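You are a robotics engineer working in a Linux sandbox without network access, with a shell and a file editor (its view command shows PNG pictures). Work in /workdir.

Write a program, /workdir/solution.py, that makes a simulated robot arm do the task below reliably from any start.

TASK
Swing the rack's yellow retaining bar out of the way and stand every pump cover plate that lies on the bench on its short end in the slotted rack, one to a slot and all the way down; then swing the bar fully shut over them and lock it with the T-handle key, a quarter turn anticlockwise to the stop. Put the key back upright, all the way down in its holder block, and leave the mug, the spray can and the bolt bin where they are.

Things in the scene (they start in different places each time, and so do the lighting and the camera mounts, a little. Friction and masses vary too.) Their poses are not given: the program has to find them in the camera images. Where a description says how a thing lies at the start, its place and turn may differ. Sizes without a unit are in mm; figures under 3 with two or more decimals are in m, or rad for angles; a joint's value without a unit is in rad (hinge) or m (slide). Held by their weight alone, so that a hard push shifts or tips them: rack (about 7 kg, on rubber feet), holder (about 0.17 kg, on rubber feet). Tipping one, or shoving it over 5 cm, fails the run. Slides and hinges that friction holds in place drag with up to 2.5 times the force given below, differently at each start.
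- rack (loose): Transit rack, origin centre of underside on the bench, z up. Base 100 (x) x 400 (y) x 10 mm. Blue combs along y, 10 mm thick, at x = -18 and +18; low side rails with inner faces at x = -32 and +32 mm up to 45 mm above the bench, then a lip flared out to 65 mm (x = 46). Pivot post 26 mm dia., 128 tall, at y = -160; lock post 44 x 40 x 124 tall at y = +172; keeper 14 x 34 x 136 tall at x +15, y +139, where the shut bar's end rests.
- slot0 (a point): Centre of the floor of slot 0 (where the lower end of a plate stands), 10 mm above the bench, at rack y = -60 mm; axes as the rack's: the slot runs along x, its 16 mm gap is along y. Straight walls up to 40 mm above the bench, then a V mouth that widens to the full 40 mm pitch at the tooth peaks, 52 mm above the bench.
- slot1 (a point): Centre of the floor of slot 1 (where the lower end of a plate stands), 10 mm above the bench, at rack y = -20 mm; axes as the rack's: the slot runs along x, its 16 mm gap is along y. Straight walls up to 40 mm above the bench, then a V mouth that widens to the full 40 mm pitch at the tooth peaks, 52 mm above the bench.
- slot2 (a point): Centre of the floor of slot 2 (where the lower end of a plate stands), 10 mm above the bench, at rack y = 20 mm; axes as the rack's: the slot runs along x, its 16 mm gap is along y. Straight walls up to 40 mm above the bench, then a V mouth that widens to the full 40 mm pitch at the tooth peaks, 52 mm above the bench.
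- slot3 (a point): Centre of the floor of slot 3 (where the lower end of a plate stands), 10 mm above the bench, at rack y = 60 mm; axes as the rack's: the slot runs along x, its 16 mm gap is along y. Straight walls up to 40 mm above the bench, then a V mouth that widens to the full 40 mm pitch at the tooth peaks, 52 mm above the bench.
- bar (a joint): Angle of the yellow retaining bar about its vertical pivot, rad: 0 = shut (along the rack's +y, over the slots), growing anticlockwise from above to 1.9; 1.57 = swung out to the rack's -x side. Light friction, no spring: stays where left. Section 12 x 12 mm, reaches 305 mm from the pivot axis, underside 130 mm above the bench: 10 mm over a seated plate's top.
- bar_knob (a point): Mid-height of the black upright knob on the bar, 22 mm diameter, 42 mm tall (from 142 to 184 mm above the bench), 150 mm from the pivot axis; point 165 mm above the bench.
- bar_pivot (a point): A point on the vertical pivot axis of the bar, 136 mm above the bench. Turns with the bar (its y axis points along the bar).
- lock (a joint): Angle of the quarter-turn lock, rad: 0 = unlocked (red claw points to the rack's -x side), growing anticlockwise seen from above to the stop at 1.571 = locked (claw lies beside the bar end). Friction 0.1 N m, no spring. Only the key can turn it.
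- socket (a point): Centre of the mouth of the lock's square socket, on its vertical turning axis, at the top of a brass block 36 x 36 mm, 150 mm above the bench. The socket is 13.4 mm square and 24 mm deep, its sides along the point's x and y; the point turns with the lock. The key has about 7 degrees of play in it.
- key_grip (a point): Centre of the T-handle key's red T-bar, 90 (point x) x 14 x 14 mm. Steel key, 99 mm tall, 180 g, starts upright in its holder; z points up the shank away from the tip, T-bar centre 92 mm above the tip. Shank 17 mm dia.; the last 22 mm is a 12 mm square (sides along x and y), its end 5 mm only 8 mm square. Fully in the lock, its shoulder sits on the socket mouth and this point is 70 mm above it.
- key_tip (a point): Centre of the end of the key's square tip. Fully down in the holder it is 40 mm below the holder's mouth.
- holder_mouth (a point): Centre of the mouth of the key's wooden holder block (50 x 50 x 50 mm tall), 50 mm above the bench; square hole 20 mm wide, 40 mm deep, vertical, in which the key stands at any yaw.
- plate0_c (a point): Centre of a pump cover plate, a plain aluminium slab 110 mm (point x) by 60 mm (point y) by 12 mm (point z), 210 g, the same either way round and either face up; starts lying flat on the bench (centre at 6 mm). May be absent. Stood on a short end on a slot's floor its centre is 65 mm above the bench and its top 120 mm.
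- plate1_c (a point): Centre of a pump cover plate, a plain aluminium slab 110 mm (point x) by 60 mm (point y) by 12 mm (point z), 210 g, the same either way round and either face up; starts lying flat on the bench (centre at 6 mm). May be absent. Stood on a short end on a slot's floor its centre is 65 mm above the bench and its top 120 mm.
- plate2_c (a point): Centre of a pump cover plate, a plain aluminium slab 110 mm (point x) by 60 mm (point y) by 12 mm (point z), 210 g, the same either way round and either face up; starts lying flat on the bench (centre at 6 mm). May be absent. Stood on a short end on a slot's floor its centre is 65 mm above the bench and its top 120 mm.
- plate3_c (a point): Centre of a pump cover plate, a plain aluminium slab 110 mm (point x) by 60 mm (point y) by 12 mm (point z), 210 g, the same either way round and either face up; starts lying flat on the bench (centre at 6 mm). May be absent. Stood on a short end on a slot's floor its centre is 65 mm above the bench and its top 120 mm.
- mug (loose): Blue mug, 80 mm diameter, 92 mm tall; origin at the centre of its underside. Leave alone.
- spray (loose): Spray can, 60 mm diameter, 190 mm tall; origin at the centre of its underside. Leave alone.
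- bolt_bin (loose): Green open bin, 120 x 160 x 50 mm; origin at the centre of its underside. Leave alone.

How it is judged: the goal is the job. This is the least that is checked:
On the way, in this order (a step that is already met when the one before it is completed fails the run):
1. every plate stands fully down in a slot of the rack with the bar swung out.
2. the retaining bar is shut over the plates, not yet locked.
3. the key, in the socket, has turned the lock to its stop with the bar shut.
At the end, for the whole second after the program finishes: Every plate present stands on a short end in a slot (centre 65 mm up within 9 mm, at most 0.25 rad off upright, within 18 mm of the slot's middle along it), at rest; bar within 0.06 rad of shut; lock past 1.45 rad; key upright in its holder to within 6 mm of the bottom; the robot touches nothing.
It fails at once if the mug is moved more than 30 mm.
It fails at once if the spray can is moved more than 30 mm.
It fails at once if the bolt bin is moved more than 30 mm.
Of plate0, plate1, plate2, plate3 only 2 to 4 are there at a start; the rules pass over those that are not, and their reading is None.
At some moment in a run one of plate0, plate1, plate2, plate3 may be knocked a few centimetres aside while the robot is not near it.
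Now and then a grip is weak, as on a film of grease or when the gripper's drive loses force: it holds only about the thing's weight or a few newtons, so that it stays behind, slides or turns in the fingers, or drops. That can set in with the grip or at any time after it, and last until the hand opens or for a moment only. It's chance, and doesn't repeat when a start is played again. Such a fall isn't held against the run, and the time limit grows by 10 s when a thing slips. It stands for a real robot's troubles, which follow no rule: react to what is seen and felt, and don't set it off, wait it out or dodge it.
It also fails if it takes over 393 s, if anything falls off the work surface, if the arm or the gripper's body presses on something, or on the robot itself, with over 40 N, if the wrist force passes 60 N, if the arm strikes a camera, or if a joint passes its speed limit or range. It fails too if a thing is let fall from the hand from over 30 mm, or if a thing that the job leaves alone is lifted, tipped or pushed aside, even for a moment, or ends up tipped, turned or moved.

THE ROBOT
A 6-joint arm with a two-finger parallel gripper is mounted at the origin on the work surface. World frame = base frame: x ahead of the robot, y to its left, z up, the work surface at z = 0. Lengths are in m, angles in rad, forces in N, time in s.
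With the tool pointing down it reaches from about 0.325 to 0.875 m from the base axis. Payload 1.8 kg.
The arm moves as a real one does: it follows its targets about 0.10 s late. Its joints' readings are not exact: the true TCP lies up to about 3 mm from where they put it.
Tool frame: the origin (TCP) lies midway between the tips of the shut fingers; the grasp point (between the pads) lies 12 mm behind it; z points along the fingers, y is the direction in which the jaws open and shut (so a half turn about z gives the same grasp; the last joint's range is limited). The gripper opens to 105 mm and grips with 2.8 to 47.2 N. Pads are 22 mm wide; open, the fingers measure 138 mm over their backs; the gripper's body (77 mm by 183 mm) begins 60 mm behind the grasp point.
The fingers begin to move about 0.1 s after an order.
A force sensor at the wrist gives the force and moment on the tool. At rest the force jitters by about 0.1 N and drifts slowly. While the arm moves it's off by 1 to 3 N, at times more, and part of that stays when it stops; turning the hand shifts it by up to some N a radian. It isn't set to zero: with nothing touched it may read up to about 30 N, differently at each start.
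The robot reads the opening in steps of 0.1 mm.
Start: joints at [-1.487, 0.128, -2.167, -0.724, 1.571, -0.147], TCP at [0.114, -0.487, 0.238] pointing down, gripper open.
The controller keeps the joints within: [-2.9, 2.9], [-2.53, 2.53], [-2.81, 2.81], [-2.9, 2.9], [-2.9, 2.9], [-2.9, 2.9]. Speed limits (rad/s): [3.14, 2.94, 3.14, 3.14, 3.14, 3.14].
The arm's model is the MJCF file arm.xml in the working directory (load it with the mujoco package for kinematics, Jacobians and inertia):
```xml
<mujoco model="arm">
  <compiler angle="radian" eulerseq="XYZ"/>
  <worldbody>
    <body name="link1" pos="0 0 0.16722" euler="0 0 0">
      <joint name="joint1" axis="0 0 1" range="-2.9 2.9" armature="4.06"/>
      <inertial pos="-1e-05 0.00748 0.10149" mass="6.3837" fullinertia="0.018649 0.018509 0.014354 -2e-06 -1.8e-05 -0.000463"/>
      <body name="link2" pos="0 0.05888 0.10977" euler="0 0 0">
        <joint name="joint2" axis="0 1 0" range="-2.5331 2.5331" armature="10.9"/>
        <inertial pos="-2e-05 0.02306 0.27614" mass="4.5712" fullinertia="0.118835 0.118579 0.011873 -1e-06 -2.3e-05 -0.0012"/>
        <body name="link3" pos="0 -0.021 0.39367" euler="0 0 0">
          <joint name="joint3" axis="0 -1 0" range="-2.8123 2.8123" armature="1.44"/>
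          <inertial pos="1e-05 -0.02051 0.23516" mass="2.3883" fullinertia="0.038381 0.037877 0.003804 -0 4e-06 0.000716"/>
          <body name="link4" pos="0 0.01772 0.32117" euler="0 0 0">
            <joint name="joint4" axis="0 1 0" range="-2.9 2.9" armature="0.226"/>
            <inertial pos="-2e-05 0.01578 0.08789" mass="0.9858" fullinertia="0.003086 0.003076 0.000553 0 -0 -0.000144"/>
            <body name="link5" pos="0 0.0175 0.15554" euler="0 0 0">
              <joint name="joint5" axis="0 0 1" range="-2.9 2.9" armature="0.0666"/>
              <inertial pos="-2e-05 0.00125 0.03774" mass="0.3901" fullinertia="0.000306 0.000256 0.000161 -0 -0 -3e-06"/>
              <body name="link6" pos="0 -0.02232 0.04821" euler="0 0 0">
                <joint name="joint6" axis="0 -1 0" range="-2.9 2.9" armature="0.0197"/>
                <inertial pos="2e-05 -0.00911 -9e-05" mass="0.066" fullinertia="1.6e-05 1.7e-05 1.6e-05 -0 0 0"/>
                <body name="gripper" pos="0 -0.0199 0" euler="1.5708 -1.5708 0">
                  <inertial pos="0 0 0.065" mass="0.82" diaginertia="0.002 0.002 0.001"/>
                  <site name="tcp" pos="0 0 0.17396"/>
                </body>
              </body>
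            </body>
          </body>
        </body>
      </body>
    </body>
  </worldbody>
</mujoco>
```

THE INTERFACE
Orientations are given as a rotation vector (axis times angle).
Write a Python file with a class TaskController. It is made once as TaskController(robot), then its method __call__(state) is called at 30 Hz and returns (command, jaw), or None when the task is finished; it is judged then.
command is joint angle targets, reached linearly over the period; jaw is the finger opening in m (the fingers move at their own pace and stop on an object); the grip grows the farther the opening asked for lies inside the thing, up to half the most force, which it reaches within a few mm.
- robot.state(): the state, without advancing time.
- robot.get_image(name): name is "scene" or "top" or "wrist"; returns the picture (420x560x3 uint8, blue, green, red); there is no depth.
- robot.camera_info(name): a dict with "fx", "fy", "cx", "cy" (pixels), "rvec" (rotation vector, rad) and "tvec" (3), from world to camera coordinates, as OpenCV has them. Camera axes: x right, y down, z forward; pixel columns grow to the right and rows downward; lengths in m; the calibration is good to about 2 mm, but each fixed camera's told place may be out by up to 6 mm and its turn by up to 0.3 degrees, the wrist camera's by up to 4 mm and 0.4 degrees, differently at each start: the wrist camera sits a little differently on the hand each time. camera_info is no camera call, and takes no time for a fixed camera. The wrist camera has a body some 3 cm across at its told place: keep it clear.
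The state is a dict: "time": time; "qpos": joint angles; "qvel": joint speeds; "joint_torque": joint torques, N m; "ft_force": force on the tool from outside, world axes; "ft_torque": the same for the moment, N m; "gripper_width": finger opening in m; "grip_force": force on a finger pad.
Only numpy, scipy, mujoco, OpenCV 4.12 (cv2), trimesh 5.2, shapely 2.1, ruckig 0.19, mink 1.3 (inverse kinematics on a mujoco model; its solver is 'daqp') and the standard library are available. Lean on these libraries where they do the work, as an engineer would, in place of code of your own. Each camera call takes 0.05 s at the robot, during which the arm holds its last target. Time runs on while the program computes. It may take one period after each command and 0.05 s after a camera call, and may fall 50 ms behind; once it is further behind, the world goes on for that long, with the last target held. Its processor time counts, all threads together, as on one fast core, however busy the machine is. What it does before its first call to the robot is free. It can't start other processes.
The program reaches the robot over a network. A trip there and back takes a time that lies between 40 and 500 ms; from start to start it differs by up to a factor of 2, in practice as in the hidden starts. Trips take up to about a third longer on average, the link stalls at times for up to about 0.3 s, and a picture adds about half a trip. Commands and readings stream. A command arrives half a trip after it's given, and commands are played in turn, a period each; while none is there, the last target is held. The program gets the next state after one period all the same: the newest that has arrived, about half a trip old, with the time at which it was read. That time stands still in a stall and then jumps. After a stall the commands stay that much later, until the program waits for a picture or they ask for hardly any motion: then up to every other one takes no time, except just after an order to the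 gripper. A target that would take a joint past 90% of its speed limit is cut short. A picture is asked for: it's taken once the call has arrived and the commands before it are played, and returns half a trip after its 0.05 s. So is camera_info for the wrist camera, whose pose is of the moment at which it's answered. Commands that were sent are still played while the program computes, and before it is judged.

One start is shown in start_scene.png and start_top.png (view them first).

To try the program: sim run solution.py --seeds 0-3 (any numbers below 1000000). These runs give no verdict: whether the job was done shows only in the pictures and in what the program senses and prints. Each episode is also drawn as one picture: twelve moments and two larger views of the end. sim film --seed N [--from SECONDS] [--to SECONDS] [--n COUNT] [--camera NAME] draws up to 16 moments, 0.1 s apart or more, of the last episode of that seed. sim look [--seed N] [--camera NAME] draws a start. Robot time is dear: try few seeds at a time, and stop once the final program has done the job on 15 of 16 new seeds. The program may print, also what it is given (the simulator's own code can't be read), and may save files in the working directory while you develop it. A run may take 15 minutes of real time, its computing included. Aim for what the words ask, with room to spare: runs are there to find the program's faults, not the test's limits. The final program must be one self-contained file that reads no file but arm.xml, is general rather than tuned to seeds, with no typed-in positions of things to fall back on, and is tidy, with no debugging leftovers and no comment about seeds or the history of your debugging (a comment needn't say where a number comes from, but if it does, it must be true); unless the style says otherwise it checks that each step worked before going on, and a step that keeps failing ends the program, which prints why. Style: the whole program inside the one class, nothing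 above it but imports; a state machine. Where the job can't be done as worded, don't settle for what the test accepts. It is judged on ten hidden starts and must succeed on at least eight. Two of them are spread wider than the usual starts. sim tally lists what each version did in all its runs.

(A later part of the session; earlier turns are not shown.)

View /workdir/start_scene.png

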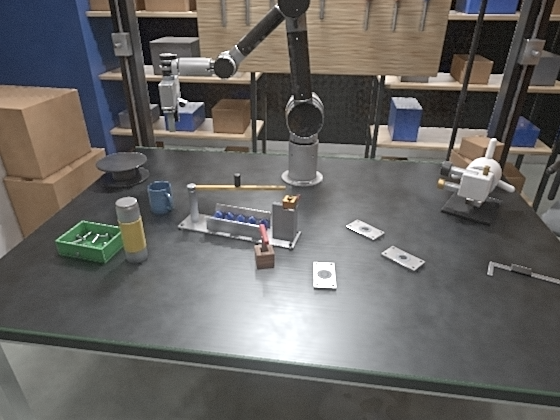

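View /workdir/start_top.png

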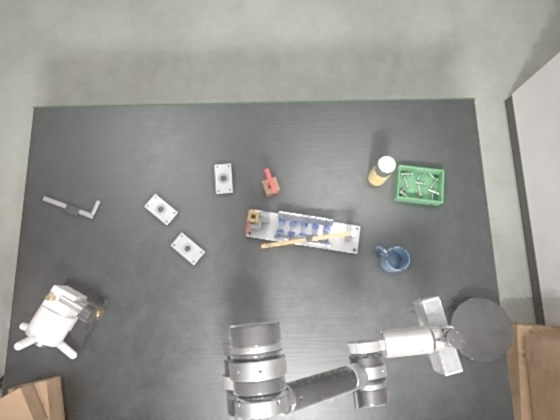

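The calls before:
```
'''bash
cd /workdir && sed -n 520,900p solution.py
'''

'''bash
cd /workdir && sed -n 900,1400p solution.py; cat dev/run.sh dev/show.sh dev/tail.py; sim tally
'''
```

```text
        if self.distance(self.key, self.holder) > .006 and "the key leans" not in self.tries and self.state["time"] < 330:
            return self.retry("the key leans", "pick_key")
        return "done"

    def state_find_key(self):
        """Finds a key that got away: in the socket, in its holder or lying on the bench."""
        yield from self.park()
        top = yield from self.look("top")
        for hole, z in ((self.socket(), self.KEY_IN_SOCKET), (self.holder, self.KEY_IN_HOLDER)):
            for _, x, y, yaw in self.find_rectangles(top, self.HANDLE_FACE, z + .007, hole[:2, 3], .12, .0035, .6):
                self.key = self.pose(x, y, z, yaw)
                if self.distance(self.key, hole) < .018 and (yield from self.view_key()):
                    return "pick_key"
        for _, x, y, yaw in self.find_rectangles(top, self.HANDLE_FACE, .015, (.5, 0), .6, .0035, .5)[:1]:
            self.key = self.pose(x, y, .0085, yaw)
            shots = yield from self.view_key()
            if shots:
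                sides = self.pose(*self.key[:2, 3], self.key[2, 3] - .0025, self.heading(self.key) + np.array([1.571, -1.571]))
                sides = sides @ self.pose(self.STAND_OFFSET)
                score = sum(self.contrast(shot, sides, self.SHANK_FACE, .003) for shot in shots)
                self.say(f"shank {score.round(2)}")
                self.key = None
                yield from self.travel(self.aim(self.apply(self.holder, (0, 0, .05)), self.azimuth(self.holder), .32))
                self.measure_holder([(yield from self.look())])
                return self.choose_grasp([sides[score.argmax()]])
        self.key = None
        return self.retry("the key is nowhere within reach", "find_key", 1)

    def view_key(self):
        """Measures the T-bar from two places near self.key. Returns the pictures, or None if it is not there."""
        yaw = self.nearest_yaw(self.key, self.heading(self.key), np.pi)
        point, shots = self.key[:3, 3], []
        self.jaw = .105
        for side in (-.07, .07):
            yield from self.travel(self.aim(point, yaw, max(.27, .372 - point[2])) @ self.pose(0, side))
            shots.append((yield from self.look()))
        return shots if self.measure_key(shots, yaw) else None

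    def view_with_key(self, point, yaw):
        """A picture of a point with the key in the hand, which also shows whether the key has shifted."""
        yield from self.travel(self.aim(point, yaw, .42 - point[2]), .8)
        shot = yield from self.look()
        if not self.is_empty():
            self.track_key(shot)
        return shot

    def draw_key(self, snug):
        """Lifts the key; slowly while it is snug in its hole, since a joint that sticks would tilt it."""
        start = self.fk(self.q)
        yield from self.line(self.raised(start, snug), .03, lead=.003)
        yield from self.line(self.raised(start, .048), .06, force=20)

    def seat_key(self, key, depth, step):
        """Lowers the key to a pose in a hole of some depth, feeling round for the hole if it lands on the rim."""
        target = key @ np.linalg.inv(self.held)
        yield from self.travel(self.raised(target, depth + .02), .8)
        shot = yield from self.look()
        if self.is_empty():
            return False
        if self.key_seen is not None:
            self.track_key(shot)
        for dx, dy in ((0, 0), (1, 0), (-1, 0), (0, 1), (0, -1), (2, 0), (-2, 0), (1, 1), (-1, -1), (1, -1), (-1, 1)):
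            T = key @ self.pose(dx * step, dy * step) @ np.linalg.inv(self.held)
            if (yield from self.line(self.raised(T, depth + .004), .04, force=8)):
                yield from self.line(T, .03, force=8, lead=.0035)
            self.say(f"key depth short {self.tcp()[2, 3] - T[2, 3]:.4f} {self.state['ft_force'].round(1)} {(self.tcp()[:3,3]-T[:3,3]).round(4)}")
            if self.is_empty():
                return False
            if self.tcp()[2, 3] < T[2, 3] + .011:
                return True
            yield from self.line(self.raised(T, depth + .004), .03, lead=.003)
            yield from self.settle()
        yield from self.line(self.raised(target, depth + .02), .10)
        return False

    def put_key_in_holder(self, yaw):
        world = self.world(min(self.jaw + .034, .105), [], -.002)
        keys = [self.pose(*self.holder[:2, 3], self.KEY_IN_HOLDER, yaw + turn) for turn in np.arange(-3, 3.1, .5)]
        keys.sort(key=lambda T: abs(self.wrap(self.heading(T) - yaw)))
        key = next((T for T in keys if self.is_clear(
            world, [self.raised(T @ np.linalg.inv(self.held), up) for up in (0, .04, .08, .12)])), None)
        if key is None:
            raise RuntimeError("there is no room to put the key back")
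        for _ in range(2):
            if (yield from self.seat_key(key, .040, .0025)):
                self.key = key
                yield from self.let_go(min(self.jaw + .034, .105))
                return "check_key"
            if self.is_empty():
                return "dropped"
        raise RuntimeError("the key does not enter its holder")

    def is_locked(self):
        return self.lock > self.LOCKED - .06

    # ------------------------------------------------------------------ grasp planning

    def standing_grasps(self):
        """Grasps as (side, offset, tilt): the hand leans back by tilt, offset short of the centre along side * x."""
        return [grip + (self.STAND_TILT,) for grip in self.kind.standing]

    def choose_grasp(self, places):
        """Chooses one of the things and a grasp: one that can stand it up if there is any, else one to move it."""
        moving = [grip + (tilt,) for tilt in (0, .35, -.35, .7, -.6) for grip in self.kind.moving]
        for margin, grasps in ((0, self.standing_grasps()), (0, moving), (-.002, moving + self.standing_grasps())):
            for grasp, place in itertools.product(grasps, places):
                if self.can_grasp(place, grasp, margin):
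                    self.place, self.grasp = place, grasp
                    return "pick_up"
        raise RuntimeError(f"there is no room to grip the {self.kind.name}")

    def approach(self, place, grasp):
        """The viewing pose, the pose just above the thing and the gripping pose of a grasp."""
        side, offset, tilt = grasp
        frame = place @ self.pose(yaw=0 if side > 0 else np.pi)
        x, z = .012 * np.sin(tilt) - offset, .011 * abs(np.sin(tilt)) - .004
        target, above = (frame @ self.tool((x, 0, z + up), 0, tilt) for up in (0, .018))
        view = self.raised(target, max(.19 - place[2, 3], .12))
        view[:2, 3] -= .11 * tilt * frame[:2, 0]
        return view, above, target

    def can_grasp(self, place, grasp, margin=0.):
        view, above, target = self.approach(place, grasp)
        world = self.world(self.kind.opening, [T for T in self.lying if self.distance(T, place, 3) > .01], margin)
        path = [target, above] + [self.between(above, view, u) for u in np.linspace(.1, 1, 8)]
        path += [self.raised(target, up) for up in (.05, .1, .15, .21)]
        return self.is_clear(world, path, shun_clutter=margin >= 0 and grasp in self.standing_grasps())

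    def plan_new_place(self):
        """The nearest place that allows a standing grasp, and the TCP poses that lead to just above it."""
        here = self.fk(self.q)
        places = []
        for radius, turn, twist, side in itertools.product((.42, .48, .54, .60), np.arange(-1.2, 1.21, .1),
                                                           (0, -.4, .4), (-1, 1)):
            azimuth = self.azimuth(self.place) + turn
            place = self.pose(radius * np.cos(azimuth), radius * np.sin(azimuth), .006, azimuth + side * np.pi / 2 + twist)
            angle = abs(self.wrap(self.heading(place) - self.heading(self.place)))
            if all(self.distance(place, T) > .13 for T in self.lying):
                places.append((self.distance(place, self.place) + .04 * angle + .1 * abs(twist), place))
        carrying = self.world(self.jaw + .008, self.lying, .004, loaded=True)
        leaving = self.world(self.jaw + .008, self.lying, -.002)
        for _, place in sorted(places, key=lambda p: p[0]):
            target = self.approach(place, self.grasp)[2]
            end = self.raised(target, .024)
            if not (self.is_clear(carrying, [target, end], shun_clutter=True) and self.can_grasp(place, self.grasp)
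                    and any(self.can_grasp(place, grasp, .003) for grasp in self.standing_grasps())):
                continue
            for up in (0, .10, .19, .25) if self.is_flat(self.place) else (.19, .25):
                path = [here, self.raised(here, up), self.raised(end, up), end]
                if all(self.is_clear(world, [self.between(a, b, u) for u in np.linspace(.1, 1, 10)])
                       for a, b, world in zip(path, path[1:], (leaving, carrying, carrying))):
                    return place, path[1:]
        raise RuntimeError(f"there is no free place to lay the {self.kind.name}")

    def seat(self, slot, lean):
        """The TCP pose that stands the held plate in a slot, the camera facing the rack's +y or -y end."""
        plate = self.rack @ self.pose(0, self.SLOT_Y[slot], .066, lean * np.pi / 2, np.pi / 2)
        return plate @ self.pose(yaw=0 if self.grasp[0] > 0 else np.pi) @ np.linalg.inv(self.held)

    def plan_route(self, goal):
        """A low path that enters the rack from one side, as far as can be from what a falling plate would hit."""
        here = self.fk(self.q)
        (yaw0, tilt0), (yaw1, tilt1) = self.attitude(here), self.attitude(goal)
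        twist0, twist1 = self.wrap(yaw0 - self.azimuth(here)), self.wrap(yaw1 - self.azimuth(goal))
        hazards = [(self.holder[:2, 3], 5)] + [(T[:2, 3], 1) for T in self.lying]
        hazards += [(self.apply(self.rack, (0, y, 0))[:2], 1) for y in (-.16, -.08, 0, .08, .16)]
        routes, u = [], np.linspace(0, 1, 30)
        for gate, bearing, size in itertools.product((-.12, -.2, -.3, .2), np.arange(8) * np.pi / 4, (.12, .25)):
            via = here[:2, 3] + size * np.array([np.cos(bearing), np.sin(bearing)])
            curve = BPoly(np.array([here[:2, 3], via, goal[:2, 3] + gate * self.rack[:2, 0], goal[:2, 3]])[:, None], (0, 1))
            points = curve(u)
            steps = np.linalg.norm(np.diff(points, axis=0), axis=1)
            risk = sum(weight * np.exp(-((points[1:] - p) ** 2).sum(1) / .12 ** 2) for p, weight in hazards)
            routes.append((steps @ (risk + .7), curve))

        def at(u):
            (x, y), done = curve(u), np.sin(min(u / .8, 1) * np.pi / 2) ** 2
            z = here[2, 3] + (goal[2, 3] - here[2, 3]) * done
            return self.tool((x, y, z), np.arctan2(y, x) + twist0 + (twist1 - twist0) * done, tilt0 + (tilt1 - tilt0) * done)

        world = self.world(self.jaw + .008, self.lying, .006, loaded=True)
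        for _, curve in sorted(routes, key=lambda r: r[0]):
            if self.is_clear(world, (at(u) for u in np.linspace(0, 1, 50))):
                return at
        return None

    def plan_slot(self):
        """A free slot and the TCP pose that seats the held plate in it; None if none can be reached."""
        options = []
        for slot, lean in itertools.product(set(range(len(self.SLOT_Y))) - self.seated, (1, -1)):
            target = self.seat(slot, lean)
            q = self.reach(target)
            if q is not None:
                options.append((abs(q - self.q).max() + 5 * lean * self.SLOT_Y[slot], slot, target))
        for margin, shun_clutter in ((0, True), (0, False), (-.004, False)):
            world = self.world(.080, self.lying, margin)
            for _, slot, target in sorted(options, key=lambda o: o[0]):
                if self.is_clear(world, [self.raised(target, up) for up in (0, .02, .05, .125)], shun_clutter):
                    return slot, target
        return None

    # ------------------------------------------------------------------ collision model

    def pivot(self, angle):
        return self.rack @ self.pose(0, -.160, .136, angle)

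    def socket(self):
        return self.rack @ self.pose(0, .172, .150, self.lock)

    @staticmethod
    def finger_boxes(opening):
        return [((0, side * (opening / 2 + .00825), -.036), (.011, .00825, .036)) for side in (-1, 1)]

    def world(self, opening, plates, margin=0., loaded=False):
        """A MuJoCo model of the arm among the known things, each grown by a safety margin."""
        spec = mujoco.MjSpec.from_file("arm.xml")

        def add_box(body, T, half, contype, conaffinity):
            body.add_geom(type=mujoco.mjtGeom.mjGEOM_BOX, pos=T[:3, 3], size=half, contype=contype,
                          conaffinity=conaffinity, quat=Rotation.from_matrix(T[:3, :3]).as_quat(scalar_first=True))

        # Contact bits: 1 meets the things, 2 meets the bench, 4 meets the robot's own column.
        for name, start, end, radius in self.LINKS:
            column = name in ("link1", "link2")
            spec.body(name).add_geom(type=mujoco.mjtGeom.mjGEOM_CAPSULE, fromto=start + end, size=(radius, 0, 0),
                                     contype=0 if column else 3 if name == "link3" else 7, conaffinity=4 if column else 0)
        hand, flange = spec.body("gripper"), self.pose(z=self.model.site_pos[0, 2])
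        add_box(hand, flange @ self.pose(*self.BODY[0]), self.BODY[1], 7, 0)
        add_box(hand, flange @ self.hand_eye, (.018,) * 3, 7, 0)
        for centre, half in self.finger_boxes(opening):
            add_box(hand, flange @ self.pose(*centre), half, 5, 0)
        if loaded:
            add_box(hand, flange @ self.held, self.held_half, 5, 0)

        things = [(self.rack @ self.pose(*centre), half, .007) for centre, half in self.RACK]
        things += [(self.pivot(self.bar) @ self.pose(0, .1525), (.006, .1525, .006), .007),
                   (self.pivot(self.bar) @ self.pose(0, .150, .027), (.011, .011, .021), .007),
                   (self.holder @ self.pose(z=.025), (.025, .025, .025), .005)]
        if self.key is not None:
            things += [(self.key, (.045, .007, .007), .007), (self.key @ self.pose(z=-.046), (.009, .009, .046), .007)]
        things += [(self.rack @ self.pose(0, self.SLOT_Y[slot], .065), (.028, .012, .057), .002) for slot in self.seated]
        things += [(T, self.PLATE.half, .003) for T in plates]
        for T, half, grow in things:
            add_box(spec.worldbody, T, np.add(half, grow + margin), 0, 1)
        add_box(spec.worldbody, self.pose(z=-.1), (2, 2, .108), 0, 2)
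        model = spec.compile()
        return model, mujoco.MjData(model)

    def collides(self, world, q):
        model, data = world
        data.qpos[:] = q + self.joint_offset
        mujoco.mj_kinematics(model, data)
        mujoco.mj_collision(model, data)
        return data.ncon > 0

    def is_clear(self, world, poses, shun_clutter=False):
        """Whether the arm can pass through the TCP poses, well inside its range and touching nothing."""
        q = None
        for T in poses:
            q = self.reach(T) if q is None else self.ik(T, q)
            if q is None or abs(q[5]) > 2.75 or not -2.68 < q[2] < -.45 or not .35 < q[4] < 2.8 or self.collides(world, q):
                return False
            if shun_clutter and self.over_clutter(world):
                return False
        return True

    def over_clutter(self, world):
        """Whether a low part of the arm, as last posed in world, is over something unidentified."""
        model, data = world
        points, radii = [], []
        for g in np.flatnonzero(model.geom_contype):
            size = model.geom_size[g]
            if model.geom_type[g] == mujoco.mjtGeom.mjGEOM_CAPSULE:
                local, radius = np.outer(np.linspace(-1, 1, 5), (0, 0, size[1])), size[0]
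            else:
                local, radius = np.array(list(itertools.product((-1, 0, 1), repeat=3))) * size, .015
            points.append(data.geom_xpos[g] + local @ data.geom_xmat[g].reshape(3, 3).T)
            radii += [radius] * len(local)
        points, radii = np.vstack(points), np.array(radii)
        view = self.view(self.top)
        pixels = self.project(self.top, points, view).clip(0, np.array(self.clutter.shape[::-1]) - 1)
        room = self.sample(self.clutter, pixels) * self.apply(view, points)[:, 2] / self.top["K"][0, 0]
        return bool(np.any((room < radii) & (points[:, 2] - radii < .2)))

    # ------------------------------------------------------------------ motion

    def hold(self, seconds):
        for _ in range(round(seconds / self.DT)):
            yield

    def settle(self, seconds=.2):
        """Waits until the robot has played every command; the wrist camera's query is answered only then."""
        yield from self.hold(seconds)
        before = self.state["time"]
        self.robot.camera_info("wrist")
        self.state = self.robot.state()
        self.trips.append(self.state["time"] - before)

    def profile(self, start, end, speed, accel):
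        """Jerk-limited positions from start to end, one per period."""
        n = len(start)
        goal = ruckig.InputParameter(n)
        goal.current_position, goal.target_position = list(start), list(end)
        goal.max_velocity, goal.max_acceleration, goal.max_jerk = [speed] * n, [accel] * n, [6 * accel] * n
        goal.synchronization = ruckig.Synchronization.Phase
        path = ruckig.Trajectory(n)
        ruckig.Ruckig(n).calculate(goal, path)
        ticks = max(1, int(np.ceil(path.duration / self.DT)))
        return [np.array(path.at_time(t)[0]) for t in np.linspace(0, path.duration, ticks + 1)[1:]]

    def travel(self, T, speed=1.5):
        """A joint-space move to T, by way of higher poses if the direct one would pass too close."""
        goal, here = self.reach(T), self.fk(self.q)
        if goal is None:
            raise RuntimeError("a pose is out of reach")
        for margin, up in itertools.product((.012, 0, -.004), (0, .04, .08, .14)):
            world = self.world(self.jaw, self.lying, margin, loaded=self.held is not None)
            stops = [self.q] + [self.reach(self.raised(X, up)) for X in (here, T) if up] + [goal]
            if any(q is None for q in stops):
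                continue
            if not any(self.collides(world, q) for a, b in zip(stops, stops[1:])
                       for q in np.linspace(a, b, 3 + int(abs(b - a).max() / .04))[1:-1]):
                for q in stops[1:]:
                    for self.q in self.profile(self.q, q, speed, 2 * speed):
                        yield
                return
        raise RuntimeError("there is no free path")

    def follow(self, path, speed, force=None, lead=None, until=None):
        """Moves the TCP along path(0..1). With force, it is a guarded move, which returns False when it is
        stopped by that much force, by losing what the hand holds, or by the condition until().

        The command never runs much more than lead ahead of the reported position, which bounds the
        force of a contact however late the news of it comes.
        """
        marks = np.linspace(0, 1, 25)
        poses = [path(u) for u in marks]
        travelled = np.cumsum([0] + [max(self.distance(a, b, 3), .15 * np.linalg.norm(self.rotation(a, b)))
                                     for a, b in zip(poses, poses[1:])])
        length = travelled[-1]
        delay = np.median(self.trips) + .2
        zero, q, boost = self.state["ft_force"], self.q, np.zeros(6)

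        def blocked():
            return force and (np.linalg.norm(self.state["ft_force"] - zero) > force
                              or (self.held is not None and self.is_empty()) or (until and until()))

        for s, in self.profile([0], [length], min(speed, lead / delay) if lead else speed, .7) if length > 1e-5 else []:
            T, waited = path(np.interp(s, travelled, marks)), 0.
            while lead and self.distance(T, self.tcp(), 3) > lead + .001 and waited < 3 and not blocked():
                waited += self.DT
                if waited > delay:      # the commands have arrived, so friction is holding some joints back
                    boost += .03 * (q - self.state["qpos"])
                    self.q = q + boost
                yield
            if blocked() or waited >= 3:
                back = np.array(self.state["qpos"])
                for self.q in np.linspace(self.q, back, 2 + int(abs(back - self.q).max() / .02))[1:]:
                    yield
                yield from self.settle()
                return False
            last, q = q, self.ik(T, q)
            if q is None or abs(q - last).max() > .1:
                raise RuntimeError("a path leaves the arm's range")
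            self.q = q + boost
            yield
        self.q = q
        if force:
            yield from self.settle()
        return not blocked()

    def line(self, T, speed, **guards):
        start = self.fk(self.q)
        return (yield from self.follow(lambda u: self.between(start, T, u), speed, **guards))

    def rise(self, height=TRAVEL_Z):
        here = self.fk(self.q)
        if here[2, 3] < height:
            yield from self.line(self.raised(here, height - here[2, 3]), .25)

    def park(self):
```

```text
    def park(self):
        """Takes the arm out of the top camera's way."""
        self.jaw = .105
        yield from self.travel(self.raised(self.fk(self.home), .06))

    def grip(self, opening):
        """Shuts the fingers and returns the width at which they stop."""
        self.jaw = opening
        yield from self.settle(.65)
        return self.state["gripper_width"]

    def grip_firmly(self, width, tolerance):
        """Grips a thing of a known width, anew if the grip is felt to be weak. True if it is firm."""
        for attempt in range(3):
            if attempt:
                self.say("the grip is weak: gripping anew")
                self.jaw = min(width + .012, .105)
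                yield from self.hold(.5)
            if abs((yield from self.grip(width - .008)) - width) > tolerance:
                return False
            if self.is_firm():
                return True
        return False

    def take(self, T, half):
        """Notes the thing at T as held; the fingers have centred it between them."""
        self.held, self.held_half, self.key_seen = np.linalg.inv(self.tcp()) @ T, half, None
        self.held[1, 3] = 0

    def is_empty(self):
        return self.state["gripper_width"] < self.jaw + .002

    def is_firm(self):
        return self.state["grip_force"] > 15

    def let_go(self, opening):
        self.jaw, self.held = opening, None
        yield from self.hold(.5)
        yield from self.rise()

    # ------------------------------------------------------------------ kinematics

    def fk(self, q):
        self.data.qpos[:] = q + self.joint_offset
        mujoco.mj_kinematics(self.model, self.data)
        T = np.eye(4)
        T[:3, :3], T[:3, 3] = self.data.site_xmat[0].reshape(3, 3), self.data.site_xpos[0]
        return T

    def tcp(self):
        return self.fk(self.state["qpos"])

    def ik(self, T, seed):
        """Joint readings near seed that put the TCP at T, or None."""
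        self.config.update(np.clip(seed + self.joint_offset, *(.99 * self.model.jnt_range.T)))
        self.task.set_target(mink.SE3.from_matrix(T))
        for _ in range(20):
            if np.linalg.norm(self.task.compute_error(self.config)) < 2e-5:
                q = self.config.q - self.joint_offset
                return q if np.all(abs(q) < self.model.jnt_range[:, 1] - .04) else None
            step = mink.solve_ik(self.config, [self.task], 1., "daqp", limits=self.limits)
            self.config.integrate_inplace(step, min(1., .5 / (abs(step).max() + 1e-9)))
        return None

    def reach(self, T):
        """The elbow-up solution for T with the wrist pointing outward, or None."""
        azimuth = self.azimuth(T) - .1
        twist = np.clip(self.wrap(azimuth - self.attitude(T)[0]), -2.6, 2.6)
        return self.ik(T, np.array([azimuth, .3, -1.9, -.6, np.pi / 2, twist]))

    def tool(self, point, yaw, tilt=0.):
        """TCP pose with the camera's side facing yaw and the fingertips swung toward that side by tilt."""
        return self.pose(*point, yaw, -tilt, np.pi)

    def aim(self, point, yaw, distance, tilt=0.):
        """TCP pose that has a point in the clear part of the wrist picture."""
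        azimuth = np.arctan2(point[1], point[0])
        T = self.tool((0, 0, 0), azimuth + np.clip(self.wrap(yaw - azimuth), -2.3, 2.3), tilt)
        T[:3, 3] = point - T[:3, :3] @ (self.hand_eye[:3, 3] + (-.015, 0, distance))
        return T

    def nearest_yaw(self, T, yaw, period):
        """Of the yaws a whole period apart, the one that leaves the last joint nearest mid-range at T."""
        return self.azimuth(T) + self.wrap(yaw - self.azimuth(T), period)

    @staticmethod
    def pose(x=0., y=0., z=0., yaw=0., pitch=0., roll=0.):
        """A transform; array arguments give a stack of them."""
        x, y, z, yaw, pitch, roll = np.broadcast_arrays(x, y, z, yaw, pitch, roll)
        T = np.zeros(x.shape + (4, 4))
        angles = np.stack([yaw, pitch, roll], -1).reshape(-1, 3)
        T[..., :3, :3] = Rotation.from_euler("ZYX", angles).as_matrix().reshape(x.shape + (3, 3))
        T[..., :, 3] = np.stack([x, y, z, np.ones(x.shape)], -1)
        return T

    @staticmethod
    def apply(T, points):
        shift = T[..., None, :3, 3] if T.ndim > 2 else T[:3, 3]
        return np.asarray(points) @ np.swapaxes(T[..., :3, :3], -1, -2) + shift

    @staticmethod
    def raised(T, height):
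        T = T.copy()
        T[2, 3] += height
        return T

    @staticmethod
    def rotation(a, b):
        return Rotation.from_matrix(a[:3, :3].T @ b[:3, :3]).as_rotvec()

    def between(self, a, b, u):
        T = a + u * (b - a)
        T[:3, :3] = a[:3, :3] @ Rotation.from_rotvec(u * self.rotation(a, b)).as_matrix()
        return T

    @staticmethod
    def distance(a, b, axes=2):
        return np.linalg.norm(a[:axes, 3] - b[:axes, 3])

    @staticmethod
    def heading(T):
        return np.arctan2(T[1, 0], T[0, 0])

    @staticmethod
    def attitude(T):
        """The yaw and tilt of a TCP pose whose jaws open level."""
        return np.arctan2(T[0, 1], -T[1, 1]), np.arctan2(T[2, 0], -T[2, 2])

    @staticmethod
    def azimuth(T):
        return np.arctan2(T[1, 3], T[0, 3])

    @staticmethod
    def radius(T):
        return np.hypot(T[0, 3], T[1, 3])

    @staticmethod
    def wrap(angle, period=2 * np.pi):
        return (angle + period / 2) % period - period / 2

    # ------------------------------------------------------------------ finding things

    def rack_parts(self, x, y, yaw, lock=0.):
        rack = self.pose(x, y, 0, yaw)
        socket = rack @ self.pose(0, .172, .150, lock)
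        return [(rack, self.BASE_FACE), (socket, self.BRASS_FACE), (socket, self.SOCKET_FACE)]

    def find_rack(self, top):
        """The pose of the rack: the brass block that has the rack's base under it. None if there is none."""
        best, rack = .7, None
        shifts = np.arange(-.006, .007, .003)
        dx, dy, yaw = (a.ravel() for a in np.meshgrid(shifts, shifts, np.arange(-np.pi, np.pi, .015)))
        for _, x, y, _ in self.find_rectangles(top, self.BRASS_FACE, .150, (.5, 0), .5, .003, .5)[:6]:
            guess = np.c_[x + dx + .172 * np.sin(yaw), y + dy - .172 * np.cos(yaw), yaw]
            parts = self.rack_parts(*guess.T)[:2]
            score = sum(self.contrast(top, T, face, .005) for T, face in parts)
            if score.max() > best:
                best, rack = score.max(), parts[0][0][score.argmax()]
        return rack

    def calibrate(self, shots):
        """Bundle adjustment over the edges of the rack and the plates. True if they fit."""
        told = self.hand_eye

        def parts(x):
            self.hand_eye, self.joint_offset = told @ self.pose(*x[:6]), x[6:12]
            return (self.rack_parts(*x[12:16])
                    + [(self.pose(p[0], p[1], .006, p[2]), self.PLATE_FACE) for p in x[16:].reshape(-1, 3)])

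        start = [0] * 12 + [*self.rack[:2, 3], self.heading(self.rack), 0]
        spread = [.003] * 3 + [.005] * 3 + [.002] * 6 + [.02, .02, .1, .1]
        for T in self.lying:
            start += [*T[:2, 3], self.heading(T)]
            spread += [.02, .02, .1]
        x, share = self.fit(shots, parts, start, spread, (12, 6, 3, 2))
        placed = parts(x)
        self.say(f"calib {(x[:12]*1e3).round(1)} {share.round(2)} lock {x[15]:.3f} rack {x[12:15].round(4)}")
        self.rack, self.lock = placed[0][0], x[15]
        x, _ = self.fit(shots, lambda x: [(self.pose(x[0], x[1], self.KEY_IN_HOLDER, x[2]), self.HANDLE_FACE)],
                        (*self.key[:2, 3], self.heading(self.key)), (.02, .02, .1), (12, 6, 2))
        self.key, self.holder = self.pose(x[0], x[1], self.KEY_IN_HOLDER, x[2]), self.pose(*x[:2])
        self.measure_holder(shots)
        self.measure_bar(*shots)

        def seen_from_top(x):
            self.top_shift = self.pose(*x)
            return [part for part, s in zip(placed, share) if s > .45] + [(self.key, self.HANDLE_FACE)]

        seen_from_top(self.fit([self.top], seen_from_top, np.zeros(6), [.004] * 6, (4, 2))[0])
        return share[0] > .35 and share[1] > .5

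    def measure_bar(self, *shots):
        angles = np.arange(-.06, 1.95, .01)
        score = sum(self.contrast(shot, self.pivot(angles), self.BAR_FACE, .005) for shot in shots)
        if score.max() < .25:
            raise RuntimeError("the bar is not in sight")
        (self.bar,), share = self.fit(shots, lambda x: [(self.pivot(x[0]), self.BAR_FACE)], [angles[score.argmax()]], [.1])
        self.say(f"bar {self.bar:.3f} {score.max():.2f} {share.round(2)}")

    def measure_lock(self, shot):
        """The lock's angle, and the rack's place once more, from a picture over the socket."""
        angles = np.arange(-.1, 1.7, .02)
        sockets = self.rack @ self.pose(0, .172, .150, angles)
        score = sum(self.contrast(shot, sockets, face, .002) for face in (self.BRASS_FACE, self.CLAW_FACE))
        start = [*self.rack[:2, 3], angles[score.argmax()]]
        yaw = self.heading(self.rack)
        x, share = self.fit([shot], lambda x: self.rack_parts(x[0], x[1], yaw, x[2]), start, (.001, .001, .1))
        self.say(f"lock {x[2]:.3f} {start[2]:.2f} {score.max():.2f} {((x - start)[:2] * 1e3).round(2)} {share.round(2)}")
        if share[1] < .4:
            raise RuntimeError("the lock is not in sight")
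        self.rack, self.lock = self.pose(x[0], x[1], 0, yaw), x[2]

    def measure_holder(self, shots):
        shifts = np.arange(-.012, .013, .003)
        guess = np.array(list(itertools.product(self.holder[0, 3] + shifts, self.holder[1, 3] + shifts,
                                                np.arange(0, np.pi / 2, .08))))
        poses = self.pose(guess[:, 0], guess[:, 1], 0, guess[:, 2])
        score = sum(self.contrast(shot, poses, face, .003) for shot in shots for face in (self.HOLDER_FACE, self.HOLE_FACE))
        x, share = self.fit(shots, lambda x: [(self.pose(x[0], x[1], 0, x[2]), face)
                                              for face in (self.HOLDER_FACE, self.HOLE_FACE)],
                            guess[score.argmax()], (.005, .005, .1), (4, 2))
        self.say(f"holder {((x[:2] - self.holder[:2, 3]) * 1e3).round(2)} {share.round(2)}")
        if share[0] > .3:
            self.holder = self.pose(x[0], x[1], 0, x[2])

    def measure_key(self, shots, yaw):
        """Fits the T-bar near its last known place, with its x axis near yaw. True if it is there."""
        finds = self.find_rectangles(shots[0], self.HANDLE_FACE, self.key[2, 3], self.key[:2, 3], .09, .0015, .4)
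        if not finds:
            return False
        start = (*finds[0][1:3], self.key[2, 3], yaw + self.wrap(finds[0][3] - yaw, np.pi), 0)
        x, share = self.fit(shots, lambda x: [(self.pose(*x), self.HANDLE_FACE)], start, (.01, .01, .01, .1, .05), (14, 6, 2))
        self.say(f"key {x.round(4)} {share.round(2)} off {((x[:2] - self.holder[:2, 3]) * 1e3).round(2)}")
        if share[0] < .6 or abs(x[2] - start[2]) > .03:
            return False
        # Within what the pictures can tell apart, the key is upright and rests on the floor of its hole.
        rest = min((self.KEY_IN_HOLDER, self.KEY_IN_SOCKET, .0085), key=lambda z: abs(z - x[2]))
        self.key = self.pose(x[0], x[1], rest if abs(x[2] - rest) < .004 else x[2], x[3], x[4] if abs(x[4]) > .03 else 0)
        return True

    def track_key(self, shot):
        """Corrects the held key's pose by how far its T-bar has moved since the first picture."""
        tcp, seen = self.fk(shot["q"]), self.held if self.key_seen is None else self.key_seen
        x, share = self.fit([shot], lambda x: [(tcp @ seen @ self.pose(x[0], 0, x[1], 0, x[2]), self.HANDLE_FACE)],
                            (0, 0, 0), (.002, .002, .03), (10, 5, 2))
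        self.say(f"held key {x.round(4)} {share.round(2)}")
        shift = self.pose(x[0], 0, x[1], 0, x[2])
        if self.key_seen is None:
            self.key_seen = seen @ shift
        elif share[0] > .7 and self.distance(shift @ self.pose(z=-self.KEY_LENGTH), self.pose(z=-self.KEY_LENGTH), 3) > .003:
            self.held, self.key_seen = self.held @ shift, seen @ shift

    def find_plates(self, shot, centre, radius, cell, least):
        """Poses of the plates that lie flat on the bench within a square."""
        plates = []
        for _, *guess in self.find_rectangles(shot, self.PLATE_FACE, .012, centre, radius, cell, least):
            x, share = self.fit([shot], lambda x: [(self.pose(x[0], x[1], .006, x[2]), self.PLATE_FACE)],
                                guess, (.01, .01, .1), (3, 2))
            T = self.pose(x[0], x[1], .006, x[2])
            on_rack = np.all(abs(self.apply(np.linalg.inv(self.rack), T[:3, 3])[:2]) < (.07, .22))
            likeness = self.plate_likeness(shot, T)
            if share[0] > .55 and likeness > .75 and not on_rack and .25 < self.radius(T) < .9:
                plates.append((likeness + share[0], T))
        kept = []
        for _, T in sorted(plates, key=lambda p: -p[0]):
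            if not any(np.all(abs(self.apply(np.linalg.inv(K), T[:3, 3])[:2]) < (.08, .055)) for K in kept):
                kept.append(T)
        return kept

    def plate_likeness(self, shot, T):
        """The share of a plate's rim that is even, colourless and brighter than its surroundings."""
        points, outward = self.outline(self.PLATE_FACE)
        to_camera = self.view(shot) @ T
        rim = np.stack([self.project(shot, points + d * outward, to_camera) for d in (-.005, -.010, .004, .007)])
        grey = self.sample(shot["grey"], rim)
        inside, outside = grey[:2].max(0), grey[2:].min(0)
        tint = abs(self.sample(shot["wood"], rim[:2])).max(0)
        good = (inside > outside + 8) & (abs(inside / np.median(inside + 1) - 1) < .3) & (tint < 25)
        free = self.sample(shot["free"], rim).min(0) > .5
        return (good & free).sum() / max(free.sum(), 50)

    def update_plates(self, top):
        """Replaces what is known of the bench with a picture from above, except where the arm hides it."""
        outline = self.outline(self.PLATE_FACE)[0]
        self.lying = [T for T in self.lying
                      if self.sample(top["free"], self.project(top, outline, self.view(top) @ T)).mean() < .95]
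        found = self.find_plates(top, (.5, 0), .7, .0035, .85)
        self.remember(found)
        self.total = max(self.total, 2, min(len(self.SLOT_Y), len(found) + len(self.seated)))
        self.say(f"plates {[(T[:2, 3].round(3).tolist(), round(float(self.heading(T)), 2)) for T in self.lying]}")

    def remember(self, plates):
        self.lying = [T for T in self.lying if all(self.distance(T, P) > .055 for P in plates)] + plates

    def is_flat(self, T):
        return T[2, 3] < .010 and T[2, 2] > .997

    def find_askew_plates(self, shot):
        """Poses of plates that lie neither flat nor in a slot, from the four-sided patches in a picture."""
        grey = cv2.GaussianBlur(shot["grey"], (0, 0), .8).astype(np.uint8)
< truncated lines 301-306 >
...urArea(contour), cv2.convexHull(contour)
            if not 1200 < area < 20000 or len(hull) < 4:
                continue
            quad = cv2.approxPolyN(hull.astype(np.float32), 4).reshape(4, 2).astype(float)
            if area < .75 * cv2.contourArea(quad.astype(np.float32)):
                continue
            for first in (0, 1):
                _, turns, shifts, errors = cv2.solvePnPGeneric(corners, np.roll(quad, first, 0), shot["K"], None,
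                                                               flags=cv2.SOLVEPNP_IPPE)
                for turn, shift, error in zip(turns, shifts, errors):
                    T = np.eye(4)
                    T[:3, :3], T[:3, 3] = cv2.Rodrigues(turn)[0], shift.ravel()
                    T = camera @ T @ self.pose(roll=0 if T[:3, 2] @ T[:3, 3] < 0 else np.pi) @ self.pose(z=-.006)
                    if error[0] < 2.5 and -.02 < T[2, 3] < .16:
                        guesses.append((self.contrast(shot, T[None], self.PLATE_MARKS, .003)[0], T))
        plates, tried = [], []
        for _, T in sorted(guesses, key=lambda g: -g[0]):
            if sum(self.distance(T, other) < .03 for other in tried) < 4:
                tried.append(T)
                plates.append(self.fit_askew_plate([shot], T))
        best = []
        for T, share in sorted(plates, key=lambda p: -p[1]):
            if share > .65 and all(self.distance(T, other) > .03 for other in best):
                best.append(T)
        slots = [self.rack @ self.pose(0, self.SLOT_Y[slot], .065) for slot in self.seated]
        return [T for T in best if not self.is_flat(T) and all(self.distance(T, slot, 3) > .02 for slot in slots)]

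    def plate_parts(self, T):
        return [(T, self.PLATE_MARKS), (T, self.HELD_FACE)]

    def fit_askew_plate(self, shots, T):
        """A plate's pose with all six freedoms, and the share of its marks that are seen there."""
        x, share = self.fit(shots, lambda x: self.plate_parts(T @ self.pose(*x)), np.zeros(6), [.01] * 3 + [.2] * 3)
        T = T @ self.pose(*x)
        return T, min(share[0], 2 * max(self.contrast(shot, T[None], self.PLATE_MARKS, .002)[0] for shot in shots))

    def find_held_plate(self, shot):
        """The plate's pose in the tool frame; between the pads it can only slide and pitch."""
        tcp, pad = self.fk(shot["q"]), self.pose(*self.PAD)
        rest = np.linalg.inv(pad) @ self.held

        def parts(x):
            return self.plate_parts(tcp @ pad @ self.pose(x[0], 0, x[1], 0, x[2]) @ rest)

        def refined(start):
            x, share = self.fit([shot], parts, start, (.002, .002, .03), (4, 2))
            return x, share.mean()

        x, share = refined((0, 0, 0))
        if share < .7:
            shifts = np.arange(-.024, .025, .003)
            guess = np.array(list(itertools.product(shifts, shifts, np.arange(-1.7, 1.7, .03))))
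            score = self.contrast(shot, parts(guess.T)[0][0], self.PLATE_MARKS, .002)
            for start in guess[np.argsort(-score)[:6]]:
                other, other_share = refined(start)
                if other_share > share + .1:
                    x, share = other, other_share
        self.say(f"held {(x * 1e3).round(1)} {share.round(2)}")
        return np.linalg.inv(tcp) @ parts(x)[0][0]

    def is_seated(self, shot, slot):
        """Whether the top end of a plate shows at the height of one that stands on the slot's floor."""
        def placed(x, z, lean):
            return self.rack @ self.pose(x, self.SLOT_Y[slot], .010 + z, 0, 0, lean)

        guess = np.array(list(itertools.product((-.002, 0, .002), (0,), np.arange(-.15, .151, .01))))
        score = self.contrast(shot, placed(*guess.T), self.END_FACE, .002)
        x, share = self.fit([shot], lambda x: [(placed(*x), self.END_FACE)], guess[score.argmax()], (.003, .005, .05), (3, 2))
        self.say(f"slot {slot} {score.max():.2f} {x.round(4)} {share.round(2)}")
        return score.max() > .7 and share[0] > .75 and abs(x[1]) < .005

    def find_clutter(self, top):
        """For each pixel, the distance to the nearest edge that belongs to no known thing."""
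        edges = cv2.Canny(cv2.GaussianBlur(top["grey"], (0, 0), 1).astype(np.uint8), 60, 120) * (top["free"] > .5)
        known = [(self.rack @ self.pose(z=.07), (.05, .2, .08)), (self.pivot(self.bar) @ self.pose(0, .15, .02), (.01, .16, .03)),
                 (self.holder @ self.pose(z=.055), (.045, .045, .055))] + [(T, self.PLATE.half) for T in self.lying]
        for T, half in known:
            self.blank(top, edges, self.view(top) @ T, np.add(half, .015))
        return cv2.distanceTransform((edges == 0).astype(np.uint8), cv2.DIST_L2, 3)

    # ------------------------------------------------------------------ pictures

    def look(self, camera="wrist"):
        """Takes a picture, the wrist camera's with the arm at rest."""
        for _ in range(4):
            yield from self.hold(.35 if camera == "wrist" else self.DT)
            image = self.robot.get_image(camera)
            self.state = self.robot.state()
            if camera != "wrist" or abs(self.state["qvel"]).max() < .02:
                break
        if camera not in self.cameras:
            self.cameras[camera] = self.robot.camera_info(camera)
        return self.make_shot(camera, image, self.state)

    def make_shot(self, camera, image, state):
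        """A picture's colour channels and geometry, with the robot masked out of its 'free' channel."""
        info, q = self.cameras[camera], np.array(state["qpos"])
        b, g, r = cv2.split(image.astype(np.float32))
        view = np.eye(4)
        view[:3, :3], view[:3, 3] = Rotation.from_rotvec(info["rvec"]).as_matrix(), info["tvec"]
        shot = {"camera": camera, "view": view, "q": q, "free": np.zeros(b.shape, np.float32),
                "K": np.array([[info["fx"], 0, info["cx"]], [0, info["fy"], info["cy"]], [0, 0, 1]]),
                "grey": (b + g + r) / 3, "red": np.minimum(r - g, r - 2 * g + b).clip(0),
                "yellow": np.minimum(r, g) - b, "wood": r - b}
        shot["free"][3:-3, 3:-3] = 1
        boxes = self.finger_boxes(state["gripper_width"])
        if camera == "wrist":
            if self.hand_eye is None:
                self.hand_eye = np.linalg.inv(view @ self.fk(q))
            boxes += [((0, 0, -.122), (.039, .1, .008))]
            boxes += [((0, side * (state["gripper_width"] / 2 + .03), -.091), (.012, .03, .019)) for side in (-1, 1)]
        else:
            boxes += [self.BODY, ((.072, 0, -.154), (.02, .02, .02))]
            self.fk(q)
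            for name, start, end, radius in self.LINKS:
                body = self.data.body(name)
                for centre in np.linspace(start, end, 8) @ body.xmat.reshape(3, 3).T + body.xpos:
                    size = (radius + .008) * info["fx"] / self.apply(view, centre)[2]
                    cv2.circle(shot["free"], self.project(shot, centre, view).astype(int), int(size), 0, -1)
        tool = self.view(shot) @ self.fk(q)
        for centre, half in boxes:
            self.blank(shot, shot["free"], tool @ self.pose(*centre), np.add(half, .001 if camera == "wrist" else .01))
        return shot

    def blank(self, shot, image, to_camera, half):
        corners = np.array(list(itertools.product((-1, 1), repeat=3))) * half
        cv2.fillConvexPoly(image, cv2.convexHull(self.project(shot, corners, to_camera).astype(np.int32)), 0)

    def view(self, shot):
        """World to camera, by the present calibration."""
        if shot["camera"] == "wrist":
            return np.linalg.inv(self.fk(shot["q"]) @ self.hand_eye)
        return self.top_shift @ shot["view"] if shot["camera"] == "top" else shot["view"]

    def project(self, shot, points, to_camera):
        p = self.apply(to_camera, points) @ shot["K"].T
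        return p[..., :2] / np.maximum(p[..., 2:], 1e-3)

    @staticmethod
    def sample(image, pixels):
        flat = pixels.reshape(-1, pixels.shape[-2], 2).astype(np.float32)
        rows = [cv2.remap(image, flat[i:i + 30000], None, cv2.INTER_LINEAR) for i in range(0, len(flat), 30000)]
        return np.vstack(rows).reshape(pixels.shape[:-1])

    @staticmethod
    def outline(face, eye=None, count=None):
        """Points along a face's sides and their outward directions; given the eye, along its silhouette."""
        if face.circles:
            angles = np.arange(12) * np.pi / 6
            ring = np.c_[np.cos(angles), np.sin(angles), 0 * angles]
            points = np.vstack([ring * radius + (x, y, 0) for x, y, radius in face.circles])
            return points + face.centre, np.tile(ring, (len(face.circles), 1))
        points, outward = [], []
        for axis, sign in itertools.product((0, 1), (1, -1)):
            span, hidden = face.half[1 - axis], face.hidden * (axis == 0)
            p = np.zeros((count or 2 * int(np.clip(span / .004, 3, 12)), 3))
            u = np.linspace(-1, 1, len(p))
            p[:, axis] = sign * face.half[axis]
            p[:, 1 - axis] = np.sign(u) * hidden + u * (max(span - .004, .55 * span) - hidden)
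            if eye is not None and sign * (eye[axis] - face.centre[axis]) > face.half[axis]:
                p[:, 2] = -face.depth
            points.append(p + face.centre)
            outward.append(np.tile(sign * np.eye(3)[axis], (len(p), 1)))
        return np.vstack(points), np.vstack(outward)

    def contrast(self, shot, poses, face, gap):
        """How well a face's visible outline stands out at each of many poses, up to 1."""
        points, outward = self.outline(face, count=10)
        to_camera = self.view(shot) @ poses
        inner, outer = (self.project(shot, points + s * gap * outward, to_camera) for s in (-1, 1))
        free = self.sample(shot["free"], inner) * self.sample(shot["free"], outer)
        step = self.sample(shot[face.channel], inner) - self.sample(shot[face.channel], outer)
        step = face.polarity * step if face.polarity else abs(step)
        return (np.tanh(step / 30) * free).sum(-1) / np.maximum(free.sum(-1), 20)

    def find_rectangles(self, shot, face, z, centre, radius, cell, least):
        """Searches a level square at height z for a face: (score, x, y, yaw) of each find, best first."""
        n, half, view = int(radius / cell), np.array(face.half) / cell, self.view(shot)
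        finds = []
        for yaw in np.arange(0, np.pi, np.pi / 30):
            plane = self.pose(*centre, z, yaw) @ self.pose(-n * cell, -n * cell)
            warp = shot["K"] @ ((view @ plane)[:3, [0, 1, 3]] * [cell, cell, 1])
            flat, free = (cv2.warpPerspective(shot[k], warp, (2 * n, 2 * n), flags=cv2.INTER_LINEAR | cv2.WARP_INVERSE_MAP)
                          for k in (face.channel, "free"))
            sides = []
            for axis in (0, 1):
                slope = np.clip(cv2.Sobel(flat, cv2.CV_32F, 1 - axis, axis) / 80, -1, 1) * free
                length = int(1.8 * half[1 - axis]) | 1
                slope = cv2.blur(slope, (length, 1) if axis else (1, length))
                sides += [s * np.roll(slope, s * round(half[axis]), 1 - axis) for s in (1, -1)]
            score = (np.minimum.reduce(sides) + sum(sides) / 4) / 2
            for row, col in np.argwhere((score > least) & (score >= cv2.dilate(score, np.ones((7, 7))))):
                finds.append((score[row, col], *self.apply(plane, [col * cell, row * cell, 0])[:2], yaw))
        kept = []
        for find in sorted(finds, reverse=True):
            if all(np.hypot(find[1] - k[1], find[2] - k[2]) > .045 for k in kept):
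#!/bin/bash
cd /workdir; f=dev/logged_$1.py; cat solution.py dev/tail.py | sed "s/FAULTS=\[\]/FAULTS=[$2]/" > $f; sim run $f --seeds $1 > data/o_$1.txt 2>&1; rm $f
#!/bin/bash
for s in "$@"; do grep -v -E "slot [0-3] |\] (lift|carry_plate|insert_plate|choose_plate|move|pick_up|lay_down)$|drawn|printed|^1 run" /workdir/data/o_$s.txt; done


_Base = TaskController
class TaskController(_Base):
    def __init__(s, robot):
        super().__init__(robot); s.S=[]; s.L=[]; s.id=None
    def make_shot(s, camera, image, state):
        shot=super().make_shot(camera,image,state)
        import copy
        s.S.append(dict(camera=camera,im=image,st=state,phase=s.phase,mem=copy.deepcopy({k:getattr(s,k) for k in 'cameras joint_offset hand_eye top_shift rack holder key bar lock lying seated place grasp held held_half key_seen total q jaw'.split()})))
        return shot
    def dump(s):
        import pickle
        pickle.dump((s.S,s.L),open(f'data/r_{s.id}.pkl','wb')); print('id',s.id,'trip',np.median(s.trips).round(2))
    def __call__(s, st):
        if s.id is None: s.id='%06d'%(__import__('time').time_ns()//1000%1000000); print('id',s.id)
        try: r=super().__call__(st)
        except Exception:
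            import traceback; print(traceback.format_exc()); r=None
        if r is not None: r=(r[0],s.fault(st,r[1]))
        s.L.append((st,s.q.copy(),s.jaw,s.phase))
        if r is None or st['time']>388: s.dump(); return None
        return r
    FAULTS=[]
    def fault(s,st,jaw):
        # (phase, nth entry, delay, width, duration)
        if not hasattr(s,'cnt'): s.cnt={}; s.cur=None; s.act=None; s.n=0
        s.n+=1
        if s.steps is not s.cur: s.cur=s.steps; s.cnt[s.phase]=s.cnt.get(s.phase,0)+1; s.t0=s.n
        for f in s.FAULTS:
            if f[0]==s.phase and f[1]==s.cnt[s.phase] and s.n-s.t0==int(f[2]*30): s.act=(f[3],s.n+f[4]*30); s.say(f'INJECT {f} at {s.fk(s.q)[:3,3].round(2)}')
        if s.act and (s.n>s.act[1] or s.held is None): s.act=None
        return s.act[0] if s.act else jaw
version 1, dev/probe1.py: 1 runs, on seeds 0; peak wrist force 2 N, highest fall 0 mm, largest shift of a thing to be left alone 0 mm
version 2, dev/probe2.py: 1 runs, on seeds 0; peak wrist force 32 N, highest fall 0 mm, largest shift of a thing to be left alone 0 mm
version 3, dev/logged.py: 1 runs, on seeds 0; peak wrist force 3 N, highest fall 0 mm, largest shift of a thing to be left alone 0 mm
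version 4, dev/logged.py: 1 runs, on seeds 0; peak wrist force 37 N, highest fall 0 mm, largest shift of a thing to be left alone 0 mm
version 5, dev/logged.py: 4 runs, on seeds 1-4; peak wrist force 16 N, highest fall 0 mm, largest shift of a thing to be left alone 0 mm
version 6, dev/logged_5.py: 1 runs, on seeds 5; peak wrist force 22 N, highest fall 92 mm, largest shift of a thing to be left alone 0 mm
version 7, dev/logged_1.py: 1 runs, on seeds 1; peak wrist force 19 N, highest fall 143 mm, largest shift of a thing to be left alone 0 mm
version 8, dev/logged_7.py: 1 runs, on seeds 7; peak wrist force 5 N, highest fall 182 mm, largest shift of a thing to be left alone 0 mm
version 9, dev/logged_6.py: 1 runs, on seeds 6; peak wrist force 10 N, highest fall 78 mm, largest shift of a thing to be left alone 0 mm
version 10, dev/logged_1.py: 1 runs, on seeds 1; peak wrist force 18 N, highest fall 98 mm, largest shift of a thing to be left alone 0 mm
The program as it stands hasn't run.
```

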